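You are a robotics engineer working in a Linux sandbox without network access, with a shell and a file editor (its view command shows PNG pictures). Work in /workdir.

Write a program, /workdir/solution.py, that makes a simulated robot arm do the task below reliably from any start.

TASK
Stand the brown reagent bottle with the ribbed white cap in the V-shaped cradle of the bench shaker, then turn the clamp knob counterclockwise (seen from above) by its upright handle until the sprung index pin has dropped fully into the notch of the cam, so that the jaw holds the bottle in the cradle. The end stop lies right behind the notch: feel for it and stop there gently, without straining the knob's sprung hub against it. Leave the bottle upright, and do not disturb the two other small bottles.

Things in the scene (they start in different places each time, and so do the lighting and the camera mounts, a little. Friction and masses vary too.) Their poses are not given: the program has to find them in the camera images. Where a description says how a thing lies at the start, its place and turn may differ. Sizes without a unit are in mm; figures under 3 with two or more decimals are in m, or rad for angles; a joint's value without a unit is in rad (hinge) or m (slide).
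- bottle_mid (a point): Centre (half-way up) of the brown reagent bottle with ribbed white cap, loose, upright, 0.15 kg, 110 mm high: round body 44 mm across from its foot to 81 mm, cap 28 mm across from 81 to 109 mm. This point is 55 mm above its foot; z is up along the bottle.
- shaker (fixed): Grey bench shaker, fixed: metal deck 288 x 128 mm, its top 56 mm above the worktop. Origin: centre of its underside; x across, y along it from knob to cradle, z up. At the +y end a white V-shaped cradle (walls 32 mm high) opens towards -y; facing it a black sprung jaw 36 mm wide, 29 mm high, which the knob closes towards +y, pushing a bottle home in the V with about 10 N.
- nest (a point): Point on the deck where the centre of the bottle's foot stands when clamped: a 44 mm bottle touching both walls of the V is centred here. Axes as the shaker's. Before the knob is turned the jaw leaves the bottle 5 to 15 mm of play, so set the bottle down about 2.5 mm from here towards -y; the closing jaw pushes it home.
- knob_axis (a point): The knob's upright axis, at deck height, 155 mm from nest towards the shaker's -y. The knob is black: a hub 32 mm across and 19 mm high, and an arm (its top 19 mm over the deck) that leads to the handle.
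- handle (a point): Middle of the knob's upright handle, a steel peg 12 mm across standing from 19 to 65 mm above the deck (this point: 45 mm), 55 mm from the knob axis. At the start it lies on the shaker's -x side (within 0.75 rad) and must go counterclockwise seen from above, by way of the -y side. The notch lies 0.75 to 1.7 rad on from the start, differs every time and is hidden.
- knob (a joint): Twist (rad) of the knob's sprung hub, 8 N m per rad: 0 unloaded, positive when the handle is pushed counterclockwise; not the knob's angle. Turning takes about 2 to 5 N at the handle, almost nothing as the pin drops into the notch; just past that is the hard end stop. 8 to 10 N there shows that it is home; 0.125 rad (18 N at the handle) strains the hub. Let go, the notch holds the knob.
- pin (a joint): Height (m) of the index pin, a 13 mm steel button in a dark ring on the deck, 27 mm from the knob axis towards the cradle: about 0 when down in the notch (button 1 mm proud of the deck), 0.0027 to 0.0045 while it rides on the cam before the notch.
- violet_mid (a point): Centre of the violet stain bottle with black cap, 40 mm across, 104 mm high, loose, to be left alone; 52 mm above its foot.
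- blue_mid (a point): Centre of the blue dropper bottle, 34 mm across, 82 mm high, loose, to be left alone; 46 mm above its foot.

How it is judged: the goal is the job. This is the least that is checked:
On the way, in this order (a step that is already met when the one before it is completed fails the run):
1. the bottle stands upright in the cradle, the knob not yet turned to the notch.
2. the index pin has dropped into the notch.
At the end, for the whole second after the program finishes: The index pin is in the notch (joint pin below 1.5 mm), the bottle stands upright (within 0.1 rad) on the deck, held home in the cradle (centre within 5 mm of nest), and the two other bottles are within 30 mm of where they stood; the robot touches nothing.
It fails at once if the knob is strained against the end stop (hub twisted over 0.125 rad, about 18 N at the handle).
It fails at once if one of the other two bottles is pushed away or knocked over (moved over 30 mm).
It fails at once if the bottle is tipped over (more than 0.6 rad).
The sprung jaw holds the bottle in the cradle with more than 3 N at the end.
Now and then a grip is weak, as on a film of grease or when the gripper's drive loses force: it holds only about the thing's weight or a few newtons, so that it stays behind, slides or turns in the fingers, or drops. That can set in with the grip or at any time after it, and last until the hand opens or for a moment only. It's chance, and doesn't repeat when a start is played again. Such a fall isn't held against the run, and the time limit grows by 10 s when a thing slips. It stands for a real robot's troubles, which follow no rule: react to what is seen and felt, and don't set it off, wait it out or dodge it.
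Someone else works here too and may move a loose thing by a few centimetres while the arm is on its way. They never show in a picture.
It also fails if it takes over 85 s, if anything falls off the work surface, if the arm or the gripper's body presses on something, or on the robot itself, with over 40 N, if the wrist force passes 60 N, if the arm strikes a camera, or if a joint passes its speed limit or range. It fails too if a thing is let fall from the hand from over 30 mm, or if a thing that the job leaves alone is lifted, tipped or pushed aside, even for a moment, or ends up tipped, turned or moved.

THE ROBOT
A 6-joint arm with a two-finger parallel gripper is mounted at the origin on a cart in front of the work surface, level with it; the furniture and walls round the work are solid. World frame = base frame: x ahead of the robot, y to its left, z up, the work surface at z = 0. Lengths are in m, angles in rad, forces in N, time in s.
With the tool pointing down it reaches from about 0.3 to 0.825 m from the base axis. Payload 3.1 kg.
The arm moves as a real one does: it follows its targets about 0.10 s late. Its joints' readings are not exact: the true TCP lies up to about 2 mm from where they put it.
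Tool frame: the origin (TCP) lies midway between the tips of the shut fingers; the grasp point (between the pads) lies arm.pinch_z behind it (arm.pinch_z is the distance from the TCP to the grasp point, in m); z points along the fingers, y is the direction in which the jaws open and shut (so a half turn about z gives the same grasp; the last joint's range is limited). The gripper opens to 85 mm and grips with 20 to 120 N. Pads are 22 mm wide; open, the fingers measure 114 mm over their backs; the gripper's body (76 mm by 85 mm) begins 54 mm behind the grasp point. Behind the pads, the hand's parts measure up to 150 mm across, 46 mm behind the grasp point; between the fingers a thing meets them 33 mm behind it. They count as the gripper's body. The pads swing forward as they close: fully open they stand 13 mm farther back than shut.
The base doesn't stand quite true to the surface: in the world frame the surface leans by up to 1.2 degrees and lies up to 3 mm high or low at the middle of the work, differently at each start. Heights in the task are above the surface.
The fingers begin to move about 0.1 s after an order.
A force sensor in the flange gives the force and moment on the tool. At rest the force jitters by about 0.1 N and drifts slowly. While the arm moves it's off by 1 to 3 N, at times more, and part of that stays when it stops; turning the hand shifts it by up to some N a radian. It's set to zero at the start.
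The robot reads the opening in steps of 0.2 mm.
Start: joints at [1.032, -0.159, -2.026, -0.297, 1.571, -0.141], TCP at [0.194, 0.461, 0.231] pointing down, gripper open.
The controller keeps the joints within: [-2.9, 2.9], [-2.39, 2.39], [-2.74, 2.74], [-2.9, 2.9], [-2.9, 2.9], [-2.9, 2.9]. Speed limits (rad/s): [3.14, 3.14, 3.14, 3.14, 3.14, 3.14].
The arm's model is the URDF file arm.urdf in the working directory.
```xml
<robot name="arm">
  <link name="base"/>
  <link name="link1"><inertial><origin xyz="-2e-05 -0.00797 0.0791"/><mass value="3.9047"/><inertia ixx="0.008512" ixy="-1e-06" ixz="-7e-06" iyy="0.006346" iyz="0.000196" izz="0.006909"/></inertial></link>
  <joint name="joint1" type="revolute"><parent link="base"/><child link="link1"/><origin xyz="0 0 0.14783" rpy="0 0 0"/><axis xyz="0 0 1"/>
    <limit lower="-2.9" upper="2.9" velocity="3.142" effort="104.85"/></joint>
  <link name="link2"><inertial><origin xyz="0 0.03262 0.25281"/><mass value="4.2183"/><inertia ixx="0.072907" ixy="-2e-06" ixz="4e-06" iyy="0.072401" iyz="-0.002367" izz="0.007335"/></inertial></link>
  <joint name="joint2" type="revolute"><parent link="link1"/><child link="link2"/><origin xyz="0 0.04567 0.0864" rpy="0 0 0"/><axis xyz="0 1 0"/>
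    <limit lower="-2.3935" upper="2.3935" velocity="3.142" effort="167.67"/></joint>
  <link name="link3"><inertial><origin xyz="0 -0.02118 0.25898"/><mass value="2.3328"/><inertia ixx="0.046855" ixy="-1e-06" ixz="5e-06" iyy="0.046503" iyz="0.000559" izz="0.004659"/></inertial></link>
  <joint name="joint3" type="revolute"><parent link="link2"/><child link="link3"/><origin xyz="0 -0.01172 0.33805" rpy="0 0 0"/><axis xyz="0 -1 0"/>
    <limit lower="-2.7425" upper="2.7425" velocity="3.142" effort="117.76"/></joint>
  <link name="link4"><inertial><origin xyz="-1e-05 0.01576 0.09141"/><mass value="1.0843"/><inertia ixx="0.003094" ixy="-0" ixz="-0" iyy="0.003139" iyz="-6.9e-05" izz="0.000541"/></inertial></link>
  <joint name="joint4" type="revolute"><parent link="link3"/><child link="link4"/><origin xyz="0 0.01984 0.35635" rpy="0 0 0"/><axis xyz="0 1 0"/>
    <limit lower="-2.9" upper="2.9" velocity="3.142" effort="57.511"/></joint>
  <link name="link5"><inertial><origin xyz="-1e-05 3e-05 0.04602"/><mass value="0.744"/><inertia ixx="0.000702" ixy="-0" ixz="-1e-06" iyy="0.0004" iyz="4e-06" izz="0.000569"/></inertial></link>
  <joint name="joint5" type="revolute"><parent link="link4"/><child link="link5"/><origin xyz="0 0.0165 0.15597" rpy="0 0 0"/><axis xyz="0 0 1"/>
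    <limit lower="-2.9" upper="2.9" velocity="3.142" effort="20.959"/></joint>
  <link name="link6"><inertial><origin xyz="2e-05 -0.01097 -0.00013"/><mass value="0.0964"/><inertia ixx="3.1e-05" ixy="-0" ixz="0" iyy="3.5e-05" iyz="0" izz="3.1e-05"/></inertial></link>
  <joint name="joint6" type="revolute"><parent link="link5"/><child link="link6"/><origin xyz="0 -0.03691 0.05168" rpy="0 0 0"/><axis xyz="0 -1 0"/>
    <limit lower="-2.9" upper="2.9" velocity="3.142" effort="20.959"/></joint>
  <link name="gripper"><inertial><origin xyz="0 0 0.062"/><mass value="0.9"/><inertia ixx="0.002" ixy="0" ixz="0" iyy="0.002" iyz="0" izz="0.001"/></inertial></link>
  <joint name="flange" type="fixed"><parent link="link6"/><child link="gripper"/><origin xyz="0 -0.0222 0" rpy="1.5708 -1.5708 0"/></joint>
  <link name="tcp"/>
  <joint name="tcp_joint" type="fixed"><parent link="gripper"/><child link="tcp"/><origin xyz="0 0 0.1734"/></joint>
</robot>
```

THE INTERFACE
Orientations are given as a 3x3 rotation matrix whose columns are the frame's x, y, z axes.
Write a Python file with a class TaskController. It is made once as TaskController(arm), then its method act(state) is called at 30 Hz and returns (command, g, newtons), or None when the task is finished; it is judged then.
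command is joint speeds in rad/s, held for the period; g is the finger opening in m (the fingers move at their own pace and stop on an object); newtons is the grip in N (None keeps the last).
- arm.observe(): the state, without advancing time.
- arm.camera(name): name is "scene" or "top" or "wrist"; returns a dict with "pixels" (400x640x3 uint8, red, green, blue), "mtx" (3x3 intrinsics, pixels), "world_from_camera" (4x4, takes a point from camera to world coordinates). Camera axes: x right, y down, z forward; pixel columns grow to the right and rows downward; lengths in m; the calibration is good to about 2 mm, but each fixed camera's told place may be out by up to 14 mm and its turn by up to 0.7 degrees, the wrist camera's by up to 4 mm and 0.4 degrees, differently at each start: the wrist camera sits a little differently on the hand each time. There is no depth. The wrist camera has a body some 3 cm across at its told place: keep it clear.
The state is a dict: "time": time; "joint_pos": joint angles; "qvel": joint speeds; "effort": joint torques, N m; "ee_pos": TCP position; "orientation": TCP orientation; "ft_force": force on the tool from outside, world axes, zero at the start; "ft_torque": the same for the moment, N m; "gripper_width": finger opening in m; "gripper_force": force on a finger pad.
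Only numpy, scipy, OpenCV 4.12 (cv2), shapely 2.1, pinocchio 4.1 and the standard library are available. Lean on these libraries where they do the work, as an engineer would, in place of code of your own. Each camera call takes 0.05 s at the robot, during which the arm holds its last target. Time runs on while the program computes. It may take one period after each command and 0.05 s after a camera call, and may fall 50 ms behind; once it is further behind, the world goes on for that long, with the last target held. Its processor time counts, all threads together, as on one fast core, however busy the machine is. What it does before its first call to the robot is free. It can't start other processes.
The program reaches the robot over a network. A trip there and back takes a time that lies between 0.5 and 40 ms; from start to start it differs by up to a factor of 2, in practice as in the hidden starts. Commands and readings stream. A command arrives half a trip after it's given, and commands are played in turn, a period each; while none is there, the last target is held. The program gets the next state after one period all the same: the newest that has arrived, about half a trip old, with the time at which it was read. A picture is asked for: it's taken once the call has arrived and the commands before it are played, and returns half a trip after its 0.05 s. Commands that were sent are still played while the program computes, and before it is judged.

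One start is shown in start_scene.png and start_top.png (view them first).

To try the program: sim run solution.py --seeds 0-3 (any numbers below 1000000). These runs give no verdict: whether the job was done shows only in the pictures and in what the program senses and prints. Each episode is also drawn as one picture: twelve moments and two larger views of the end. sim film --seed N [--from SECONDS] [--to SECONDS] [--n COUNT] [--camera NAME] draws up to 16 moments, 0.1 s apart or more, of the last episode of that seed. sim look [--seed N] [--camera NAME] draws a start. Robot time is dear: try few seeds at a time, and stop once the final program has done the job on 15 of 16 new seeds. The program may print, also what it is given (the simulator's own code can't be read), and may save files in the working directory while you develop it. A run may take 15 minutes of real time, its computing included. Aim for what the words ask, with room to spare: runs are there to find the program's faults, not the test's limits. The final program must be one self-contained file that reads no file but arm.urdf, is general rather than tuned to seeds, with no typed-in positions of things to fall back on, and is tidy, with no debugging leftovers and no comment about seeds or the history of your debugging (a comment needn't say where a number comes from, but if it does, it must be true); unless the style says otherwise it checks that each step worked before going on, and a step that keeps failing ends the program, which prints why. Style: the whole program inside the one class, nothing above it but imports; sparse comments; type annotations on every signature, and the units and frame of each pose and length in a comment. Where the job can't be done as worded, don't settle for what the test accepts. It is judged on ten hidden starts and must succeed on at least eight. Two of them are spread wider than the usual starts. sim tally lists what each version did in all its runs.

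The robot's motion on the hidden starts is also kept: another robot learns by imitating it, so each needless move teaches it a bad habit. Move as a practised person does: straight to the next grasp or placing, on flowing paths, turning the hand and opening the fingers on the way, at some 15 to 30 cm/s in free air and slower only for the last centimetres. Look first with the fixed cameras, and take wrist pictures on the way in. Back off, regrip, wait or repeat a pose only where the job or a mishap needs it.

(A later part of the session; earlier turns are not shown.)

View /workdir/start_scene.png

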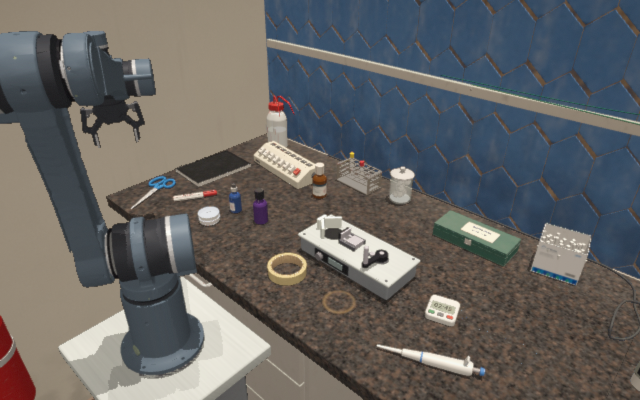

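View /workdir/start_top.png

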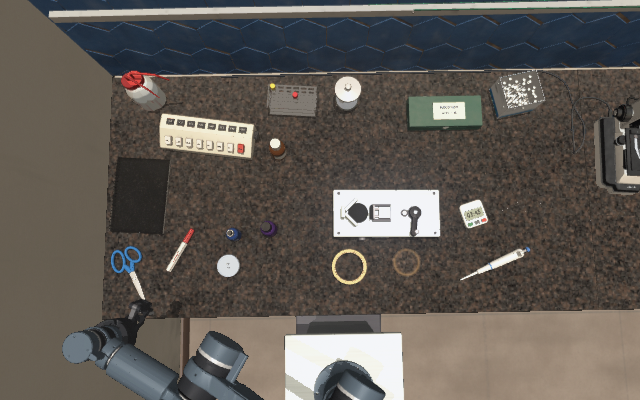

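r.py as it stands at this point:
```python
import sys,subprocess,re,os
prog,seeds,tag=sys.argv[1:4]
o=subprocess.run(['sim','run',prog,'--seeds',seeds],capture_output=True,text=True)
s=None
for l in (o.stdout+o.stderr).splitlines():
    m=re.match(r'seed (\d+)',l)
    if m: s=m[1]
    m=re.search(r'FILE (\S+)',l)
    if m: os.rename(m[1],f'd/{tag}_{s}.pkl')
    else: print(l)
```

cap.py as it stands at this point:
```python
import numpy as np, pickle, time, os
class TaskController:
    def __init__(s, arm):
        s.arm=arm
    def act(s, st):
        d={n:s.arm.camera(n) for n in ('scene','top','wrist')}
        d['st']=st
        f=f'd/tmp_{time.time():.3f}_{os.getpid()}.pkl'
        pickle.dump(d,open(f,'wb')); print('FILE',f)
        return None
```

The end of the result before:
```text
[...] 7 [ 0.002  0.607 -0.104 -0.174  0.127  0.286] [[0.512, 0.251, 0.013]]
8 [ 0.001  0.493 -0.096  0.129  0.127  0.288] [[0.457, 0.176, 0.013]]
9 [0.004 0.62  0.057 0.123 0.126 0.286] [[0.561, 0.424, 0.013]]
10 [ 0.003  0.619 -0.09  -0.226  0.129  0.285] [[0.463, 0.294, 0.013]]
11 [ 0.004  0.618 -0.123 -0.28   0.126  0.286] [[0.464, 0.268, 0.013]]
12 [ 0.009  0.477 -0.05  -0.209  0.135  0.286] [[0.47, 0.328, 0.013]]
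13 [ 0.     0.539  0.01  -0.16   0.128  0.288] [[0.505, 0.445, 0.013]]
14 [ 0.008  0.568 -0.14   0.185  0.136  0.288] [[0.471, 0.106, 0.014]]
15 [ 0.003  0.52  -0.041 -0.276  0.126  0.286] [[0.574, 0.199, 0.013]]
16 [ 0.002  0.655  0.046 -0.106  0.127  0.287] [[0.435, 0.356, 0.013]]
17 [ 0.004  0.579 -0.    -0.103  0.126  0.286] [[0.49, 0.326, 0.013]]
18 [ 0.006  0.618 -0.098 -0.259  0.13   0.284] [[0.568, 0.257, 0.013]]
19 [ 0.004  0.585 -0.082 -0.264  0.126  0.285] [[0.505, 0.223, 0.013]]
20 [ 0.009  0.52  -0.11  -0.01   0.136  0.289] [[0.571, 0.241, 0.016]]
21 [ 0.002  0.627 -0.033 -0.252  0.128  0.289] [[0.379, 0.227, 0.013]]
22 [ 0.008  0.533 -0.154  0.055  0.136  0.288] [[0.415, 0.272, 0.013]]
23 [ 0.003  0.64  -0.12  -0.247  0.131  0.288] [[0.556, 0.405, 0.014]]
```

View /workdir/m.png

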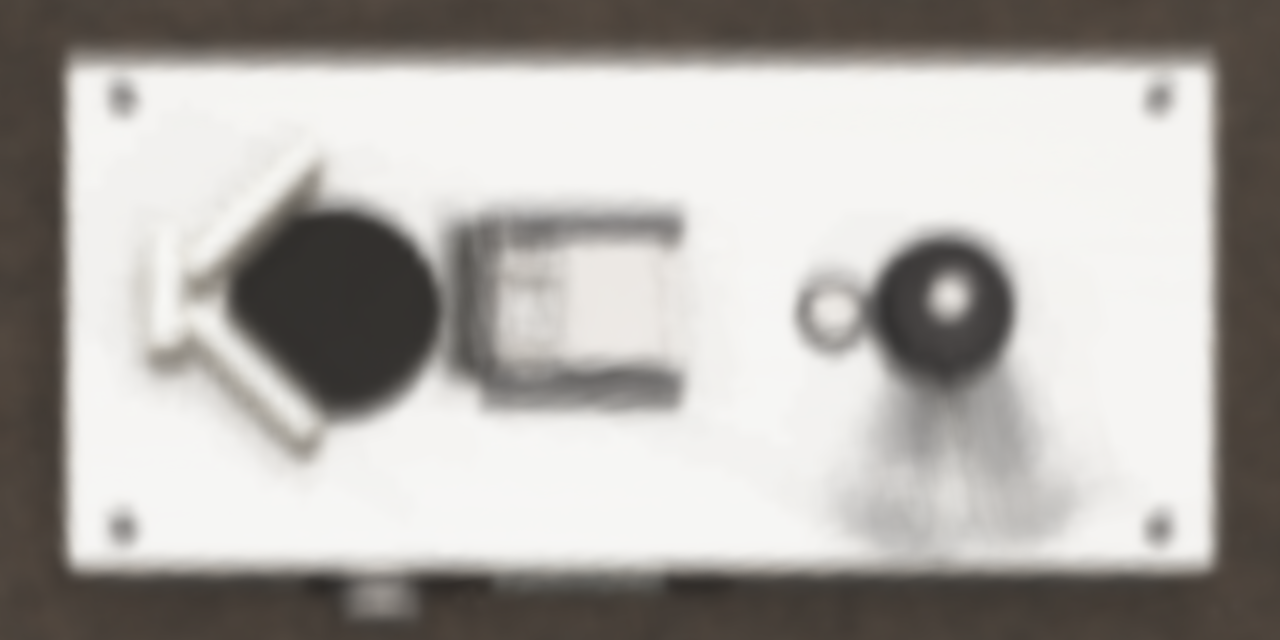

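```bash
cd /workdir; cat > ex.py <<'E'
import cv2,numpy as np,pickle,time,os,pinocchio as pin
from scipy.spatial.transform import Rotation as Rot
E
sed -n '2,/return best,caps/p' t1.py >> ex.py; cat >> ex.py <<'E'
def RR(a): return np.array([[np.cos(a),np.sin(a),0],[np.sin(a),-np.cos(a),0],[0,0,-1]])
class TaskController:
    def __init__(s,arm):
        cv2.setNumThreads(1)
        s.arm=arm;s.m=pin.buildModelFromUrdf('arm.urdf');s.d=s.m.createData();s.f=s.m.getFrameId('tcp')
        s.log=[];s.pics=[];s.gen=s.run();s.g=.085;s.mv=[];s.q=None
    def act(s,st):
        s.st=st
        if s.q is None:
            s.q=st['joint_pos'].copy();R=st['orientation'];s.p=np.r_[st['ee_pos'],np.arctan2(R[1,0],R[0,0])];s.goal=s.p.copy()
        try: next(s.gen)
        except StopIteration:
            f=f'd/tmp_{time.time():.3f}_{os.getpid()}.pkl';pickle.dump((s.log,s.pics),open(f,'wb'));print('FILE',f);return None
        mj=lambda u:u**3*(10-15*u+6*u*u)
        for m in s.mv:
            s.p=s.p+m[0]*(mj((m[2]+1)/m[1])-mj(m[2]/m[1]));m[2]+=1
        s.mv=[m for m in s.mv if m[2]<m[1]]
        q=s.q.copy()
        for _ in range(3):
            J=pin.computeFrameJacobian(s.m,s.d,q,s.f,pin.LOCAL_WORLD_ALIGNED);pin.framesForwardKinematics(s.m,s.d,q);T=s.d.oMf[s.f]
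            q+=np.linalg.solve(J,np.r_[s.p[:3]-T.translation,pin.log3(RR(s.p[3])@T.rotation.T)])
        v=(q-s.q)*30;s.q=q
        s.log.append(dict(st,cmd=s.p.copy(),qc=q.copy()))
        return v,s.g,40
    def go(s,p,T):
        s.mv.append([np.array(p)-s.goal,int(T*30),0]);s.goal=np.array(p)
    def wait(s,T):
        for _ in range(int(T*30)): yield
    def pic(s,n='wrist'):
        c=s.arm.camera(n);c['st']=s.st;c['st2']=s.arm.observe();s.pics.append(c);return c
    def run(s):
        b,caps=coarse(s.pic('top'));x,y,_=caps[0];a=b[3];ya=np.arctan2(y,x)
        s.go([x,y,.16,ya],2);s.g=.06
        yield from s.wait(1.3)
        for t in (.3,.4,.5,0):
            caps=coarse(s.pic())[1];print(s.st['time'],np.round(caps,4));yield from s.wait(t)
        x,y,_=min(caps,key=lambda k:np.hypot(k[0]-x,k[1]-y))
        s.go([x,y,.16,ya],.4);s.go([x,y,.087,ya],.9);yield from s.wait(1.1);s.pic()
        s.g=0;yield from s.wait(.8);s.pic()
        s.go([x,y,.21,ya],1);yield from s.wait(.8)
        n=np.array(b[1:3])+.077*np.array([-np.sin(a),np.cos(a)])
        s.go([*n,.20,a],2);yield from s.wait(1.2)
        for t in (.4,.8,0):
            s.pic();yield from s.wait(t)
        s.go([*n,.20,a+1.7],2);yield from s.wait(2.4);s.pic()
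E
python3 r.py ex.py 0-3 ex
python3 -c "
import cv2,numpy as np,pickle
l,p=pickle.load(open('d/ex_0.pkl','rb'));a=[c['pixels'][...,::-1] for c in p[1:]]
cv2.imwrite('m.png',np.vstack([np.hstack(a[i:i+2]) for i in range(0,10,2)]))
"; python3 -c "import matplotlib"
```

View /workdir/m.png

```text
seed 0: stopped at 2.76 s: the program stopped with an error, or used up its computing time (2.76 s)
  peaks (forces smoothed over 0.04 s; joint_speed as a share of its limit): {'wrist_N': 5.16, 'joint_speed': 0.27}
  printed:
    Traceback (most recent call last):
      File "/workdir/ex.py", line 30, in act
        try: next(s.gen)
             ~~~~^^^^^^^
      File "/workdir/ex.py", line 56, in run
        x,y,_=min(caps,key=lambda k:np.hypot(k[0]-x,k[1]-y))
              ~~~^^^^^^^^^^^^^^^^^^^^^^^^^^^^^^^^^^^^^^^^^^^
    ValueError: min() iterable argument is empty
    1.35 []
    1.7 []
    2.1583 []
    2.7083 []
seed 1: stopped at 2.76 s: the program stopped with an error, or used up its computing time (2.76 s)
  peaks (forces smoothed over 0.04 s; joint_speed as a share of its limit): {'wrist_N': 3.34, 'joint_speed': 0.19}
  printed:
    Traceback (most recent call last):
      File "/workdir/ex.py", line 30, in act
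        try: next(s.gen)
             ~~~~^^^^^^^
      File "/workdir/ex.py", line 56, in run
        x,y,_=min(caps,key=lambda k:np.hypot(k[0]-x,k[1]-y))
              ~~~^^^^^^^^^^^^^^^^^^^^^^^^^^^^^^^^^^^^^^^^^^^
    ValueError: min() iterable argument is empty
    1.35 [[0.5464 0.3852 0.0136]]
    1.7 [[0.5474 0.3848 0.0137]]
    2.15 []
    2.7 []
seed 2: ran (11.86 s)
  peaks (forces smoothed over 0.04 s; joint_speed as a share of its limit): {'wrist_N': 4.62, 'joint_speed': 0.5}; upsets: ['reagent_amber was moved 19 mm at 1.5 s']
  printed:
    1.35 []
    1.7 [[0.512  0.2504 0.0161]]
    2.15 [[0.5109 0.2501 0.0147]]
    2.7083 [[0.5111 0.2502 0.015 ]]
seed 3: ran (11.86 s)
  peaks (forces smoothed over 0.04 s; joint_speed as a share of its limit): {'wrist_N': 5.82, 'joint_speed': 0.5}; upsets: ['reagent_amber was moved 25 mm at 1.1 s']
  printed:
    1.35 [[0.5016 0.2575 0.0178]]
    1.7 [[0.5062 0.2545 0.0158]]
    2.15 [[0.5072 0.253  0.0179]]
    2.7 [[0.5072 0.2526 0.0182]]
seed 0 drawn, picture: /workdir/pics/film_30_0.png
seed 1 drawn, picture: /workdir/pics/film_30_1.png
seed 2 drawn, picture: /workdir/pics/film_30_2.png
seed 3 drawn, picture: /workdir/pics/film_30_3.png
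4 run
Traceback (most recent call last):
  File "<string>", line 3, in <module>
    l,p=pickle.load(open('d/ex_0.pkl','rb'));a=[c['pixels'][...,::-1] for c in p[1:]]
                    ~~~~^^^^^^^^^^^^^^^^^^^
FileNotFoundError: [Errno 2] No such file or directory: 'd/ex_0.pkl'
Traceback (most recent call last):
  File "<string>", line 1, in <module>
    import matplotlib
ModuleNotFoundError: No module named 'matplotlib'
```

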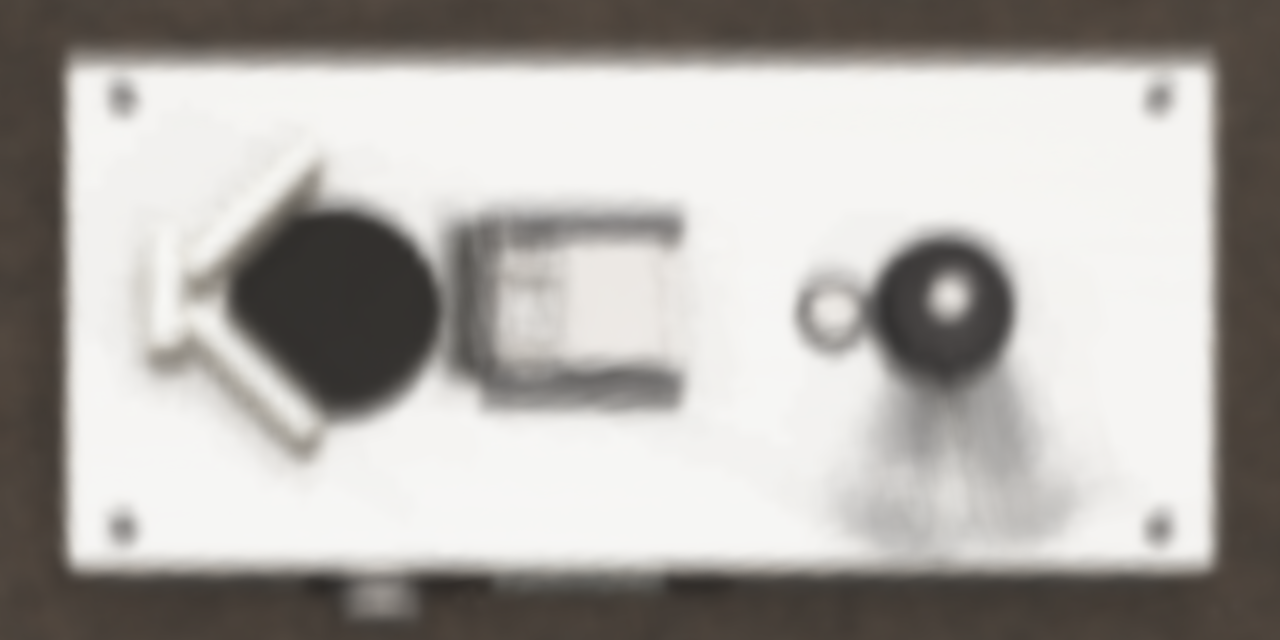

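```bash
cd /workdir; python3 -c "
import cv2,numpy as np,pickle
for s in (2,3):
  l,p=pickle.load(open(f'd/ex_{s}.pkl','rb'));a=[c['pixels'][...,::-1] for c in p[1:]]
  cv2.imwrite(f'm{s}.png',np.vstack([np.hstack(a[i:i+2]) for i in range(0,10,2)]))
np.set_printoptions(precision=2,suppress=True,linewidth=200)
for e in l[::5]: print('%.2f'%e['time'],e['cmd']*[1e3,1e3,1e3,1],(e['ee_pos']-e['cmd'][:3])*1e3,e['ft_force'],e['ft_torque']*100,e['gripper_width'],round(e['gripper_force'],1),e['orientation'][:2,2]*1e3)
"
```

View /workdir/m2.png

View /workdir/m3.png

```text
0.00 [195.37 458.15 229.56   1.17] [-0.01  0.01  0.  ] [0. 0. 0.] [-0.44  0.07  0.34] 0.08547 0.0 [-1.83 -8.13]
0.22 [198.09 456.14 228.97   1.16] [-1.61  4.86  5.81] [-0.38  0.55  0.94] [1.35 1.25 0.13] 0.077715 0.0 [5.62 8.19]
0.38 [210.04 447.3  226.37   1.13] [-11.55  10.52   5.3 ] [-0.38  0.74 -0.75] [-0.14  2.66  0.34] 0.06006 0.0 [3.44 8.02]
0.55 [234.33 429.32 221.09   1.08] [-24.19  18.9    6.39] [0.4  0.4  0.73] [-2.28 -2.16  0.46] 0.06006 0.0 [-1.69 11.01]
0.72 [270.56 402.5  213.21   0.99] [-31.55  25.28   8.16] [-0.82  1.11 -0.73] [-1.39  1.38 -0.82] 0.06006 0.0 [-1.91 11.86]
0.88 [315.75 369.06 203.38   0.88] [-37.06  30.2   10.2 ] [-0.05  1.29 -0.98] [-1.01  2.34  0.07] 0.06006 0.0 [ 0.14 12.95]
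1.05 [365.24 332.43 192.61   0.76] [-38.82  33.05  13.33] [-0.41  0.71 -2.31] [-1.76  1.52 -0.35] 0.06006 0.0 [ 5.74 16.2 ]
1.22 [413.64 296.61 182.08   0.65] [-39.25  31.06   9.2 ] [-0.78 -1.01 -1.72] [-3.92  1.78 -1.11] 0.06006 0.0 [ 1.31 11.25]
1.43 [455.73 265.45 172.93   0.55] [-21.46  14.03   4.61] [ 3.13 -0.99 -0.06] [ 0.3  -9.33 -1.83] 0.06006 0.0 [2.47 3.19]
1.60 [487.42 242.   166.03   0.47] [-25.26  20.5    5.72] [-0.32 -2.08  1.22] [-3.89 -2.02 -1.1 ] 0.06006 0.0 [1.93 9.48]
1.82 [506.65 227.77 161.85   0.43] [-11.43   8.21   3.11] [-0.35 -1.11 -0.99] [-0.38  5.49 -0.72] 0.06006 0.0 [4.04 3.88]
1.98 [514.3  222.1  160.19   0.41] [-7.24 11.42  2.68] [ 0.04  1.43 -0.67] [20.26  4.93 -1.06] 0.06006 0.0 [ 3.97 11.19]
2.15 [515.16 221.47 160.     0.41] [ 1.3  -0.1   1.67] [ 0.52 -2.15  0.12] [-9.94 -5.64 -0.86] 0.06006 0.0 [6.96 2.47]
2.37 [515.16 221.47 160.     0.41] [1.03 1.94 1.72] [ 0.49 -1.22 -0.35] [-2.33  0.06 -0.76] 0.06006 0.0 [7.36 2.55]
2.53 [515.16 221.47 160.     0.41] [1.1  1.98 1.74] [-0.12 -1.13 -0.22] [-2.01  1.11 -1.03] 0.06006 0.0 [7.42 2.59]
2.70 [515.12 221.63 159.96   0.41] [1.1  2.1  1.78] [-0.38 -0.94 -0.88] [-2.7   1.13 -1.24] 0.06006 0.0 [7.08 3.85]
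2.92 [511.2  237.04 154.42   0.41] [  4.98 -11.46   6.86] [ 0.31 -2.37 -0.47] [-6.4   0.13 -1.21] 0.06006 0.0 [7.79 4.34]
3.09 [507.28 252.45 135.89   0.41] [ 4.27 -6.04 17.1 ] [-1.72 -1.52 -0.79] [-1.61  2.6  -1.57] 0.06006 0.0 [9.5  5.74]
3.26 [507.24 252.61 111.11   0.41] [ 0.73 11.63 23.75] [ 0.56 -0.73 -0.13] [-0.19  1.52 -1.15] 0.06006 0.0 [12.09 15.62]
3.42 [507.24 252.61  92.58   0.41] [ 2.47  7.83 17.67] [-0.41 -0.81 -0.37] [-3.2   1.56 -0.59] 0.06006 0.0 [10.49 14.47]
3.59 [507.24 252.61  87.04   0.41] [2.39 5.63 7.24] [ 0.17 -0.67 -0.45] [ 0.3   1.29 -0.33] 0.06006 0.0 [9.86 9.43]
3.76 [507.24 252.61  87.     0.41] [1.43 4.75 3.18] [-0.03 -0.93 -0.29] [-2.08  0.4  -0.55] 0.06006 0.0 [8.67 7.86]
3.98 [507.24 252.61  87.     0.41] [0.69 4.21 2.3 ] [ 0.14 -0.92 -0.07] [-0.94  0.62 -0.32] 0.06006 0.0 [7.51 6.25]
4.14 [507.24 252.61  87.     0.41] [0.45 4.02 1.99] [ 0.34 -0.81 -0.13] [-1.76  0.22 -0.48] 0.041745 0.0 [7.04 5.68]
4.31 [507.24 252.61  87.     0.41] [0.72 3.58 2.16] [ 0.57 -0.97  0.48] [-0.82 -4.28 -0.94] 0.02706 39.4 [8.23 3.83]
4.47 [507.24 252.61  87.     0.41] [0.71 3.57 2.15] [ 0.29 -0.88  1.3 ] [-1.57 -2.39 -0.63] 0.02706 39.5 [8.22 3.82]
4.64 [507.24 252.61  87.     0.41] [0.7  3.57 2.14] [-0.08 -1.15  1.13] [-1.56 -2.36 -0.56] 0.02706 39.5 [8.19 3.81]
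4.86 [507.24 252.61  89.36   0.41] [ 0.71  3.57 -0.21] [ 0.18 -1.01  1.4 ] [ 0.34 -1.75 -0.66] 0.02706 39.5 [8.22 3.84]
5.03 [507.24 252.61 107.06   0.41] [ -2.27   2.56 -17.76] [ 1.29 -1.05 -3.18] [-1.49  1.29 -1.15] 0.02706 39.4 [-1.6   0.35]
5.19 [507.24 252.61 140.84   0.41] [ -3.94   1.89 -31.09] [ 0.42 -0.89 -1.62] [-1.46 -2.31 -0.37] 0.02706 39.4 [-6.43 -1.4 ]
5.36 [507.24 252.61 177.82   0.41] [ -3.04   2.29 -31.74] [ 1.12 -0.9  -1.43] [-0.67 -0.68 -1.19] 0.02706 39.4 [-4.43 -0.66]
5.53 [507.24 252.61 202.88   0.41] [ -2.18   2.56 -21.48] [ 0.6  -0.9  -1.88] [-1.39 -1.27 -0.81] 0.02706 39.4 [-2.    0.21]
5.69 [507.73 250.81 209.91   0.4 ] [-2.39  4.48 -8.14] [ 0.08 -0.94 -1.31] [-1.9  -0.67 -1.56] 0.02706 39.4 [-1.1   0.54]
5.86 [510.69 240.05 209.65   0.39] [-4.09 13.2  -1.52] [ 0.16 -1.05 -2.23] [-0.1   0.57 -0.29] 0.02706 39.4 [1.92 1.62]
6.03 [517.31 216.   208.96   0.37] [-5.49 27.26  3.74] [-0.68 -0.48 -2.02] [ 1.23  1.72 -0.04] 0.02706 39.5 [ 7.25 10.78]
6.19 [527.65 178.39 207.9    0.33] [-7.17 34.65  4.07] [ 0.53 -1.05 -1.32] [ 1.15  0.11 -0.61] 0.02706 39.5 [ 5.87 10.99]
6.36 [540.95 130.03 206.53   0.27] [-9.08 41.57  3.82] [ 0.47  0.92 -2.49] [ 2.26  0.41 -0.74] 0.02706 39.5 [ 4.32 10.09]
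6.53 [555.86  75.79 205.     0.21] [-9.87 45.17  5.55] [-1.24 -0.84 -1.98] [-0.88 -0.82 -1.13] 0.02706 39.5 [8.29 9.86]
6.69 [570.78  21.55 203.47   0.16] [-12.15  44.7    2.8 ] [ 0.08  0.7  -2.67] [-2.53  0.92 -1.37] 0.02706 39.5 [3.62 9.03]
6.91 [584.08 -26.8  202.1    0.1 ] [-9.35 30.96  3.1 ] [ 0.26 -1.14 -1.66] [ 1.82  2.39 -0.23] 0.02706 39.6 [5.17 2.32]
7.08 [594.42 -64.42 201.04   0.06] [-7.4  28.75  3.17] [ 0.67 -2.05 -1.29] [-2.88 -1.57 -0.67] 0.02706 39.6 [6.77 4.69]
7.29 [601.04 -88.47 200.35   0.04] [-2.76  8.3   3.16] [-1.34 -9.53 -2.15] [-92.63   9.47  -1.36] 0.02706 39.7 [ 7.92 -4.6 ]
7.46 [603.99 -99.22 200.05   0.02] [ 0.96 14.45  2.86] [-0.41 -0.64 -2.  ] [-0.87  1.36 -0.66] 0.02706 39.7 [10.63  1.2 ]
7.62 [ 604.49 -101.02  200.      0.02] [2.25 3.62 2.19] [ 0.76 -1.37 -2.07] [-4.18 -1.09 -1.37] 0.02706 39.7 [10.39  2.72]
7.79 [ 604.49 -101.02  200.      0.02] [1.99 0.36 1.87] [-0.05 -1.65 -2.03] [ 0.14 -0.31 -0.96] 0.02706 39.7 [ 8.62 -0.38]
7.96 [ 604.49 -101.02  200.      0.02] [2.53 3.66 1.83] [ 0.25 -2.03 -1.63] [-1.98 -0.27 -0.44] 0.02706 39.7 [ 8.39 -0.29]
8.18 [ 604.49 -101.02  200.      0.02] [2.92 5.6  1.8 ] [ 0.28 -2.13 -2.  ] [-1.29 -1.06 -1.38] 0.02706 39.7 [9.23 3.22]
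8.34 [ 604.49 -101.02  200.      0.06] [2.94 5.71 1.81] [ 0.15 -2.39 -1.71] [-2.73 -0.34 -2.26] 0.02706 39.7 [9.25 3.19]
8.51 [ 604.49 -101.02  200.      0.14] [2.89 5.52 1.8 ] [ 0.4  -2.24 -1.95] [-2.17  0.88 -1.19] 0.02706 39.7 [9.04 2.54]
8.68 [ 604.49 -101.02  200.      0.3 ] [2.89 5.56 1.79] [ 0.34 -1.41 -1.35] [-2.29 -0.27 -1.41] 0.02706 39.7 [9.03 2.57]
8.84 [ 604.49 -101.02  200.      0.51] [2.89 5.54 1.8 ] [-0.39 -1.02 -1.98] [-1.38  0.45 -1.22] 0.02706 39.7 [9.04 2.55]
9.01 [ 604.49 -101.02  200.      0.77] [2.89 5.54 1.8 ] [ 1.08 -1.6  -2.08] [-1.76 -0.48 -1.43] 0.02706 39.7 [9.05 2.56]
9.18 [ 604.49 -101.02  200.      1.03] [2.89 5.56 1.8 ] [ 0.64 -0.99 -1.04] [-1.03  0.32 -0.74] 0.02706 39.8 [9.05 2.57]
9.34 [ 604.49 -101.02  200.      1.28] [2.89 5.54 1.8 ] [-0.96 -0.91 -1.54] [-1.22  0.94  0.5 ] 0.02706 39.8 [9.04 2.55]
9.51 [ 604.49 -101.02  200.      1.48] [2.89 5.56 1.79] [ 0.74 -0.69 -1.29] [-0.96 -0.47 -0.1 ] 0.02706 39.8 [9.04 2.57]
9.68 [ 604.49 -101.02  200.      1.62] [2.89 5.55 1.81] [-0.67 -0.9  -1.42] [-0.78  1.29  0.58] 0.02706 39.8 [9.06 2.56]
9.84 [ 604.49 -101.02  200.      1.7 ] [2.9  5.55 1.8 ] [-0.74 -0.32 -1.75] [-0.71  1.24  0.6 ] 0.02706 39.8 [9.06 2.56]
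10.01 [ 604.49 -101.02  200.      1.72] [2.89 5.55 1.8 ] [-0.73 -0.24 -1.57] [0.55 0.69 0.38] 0.02706 39.8 [9.04 2.57]
10.18 [ 604.49 -101.02  200.      1.72] [2.67 4.41 1.79] [-0.81  0.1  -1.5 ] [-0.38  0.78  0.77] 0.02706 39.8 [8.68 1.24]
10.34 [ 604.49 -101.02  200.      1.72] [2.51 3.43 1.79] [-1.04 -0.12 -2.03] [-0.21  0.93  0.91] 0.02706 39.8 [8.56 0.81]
```

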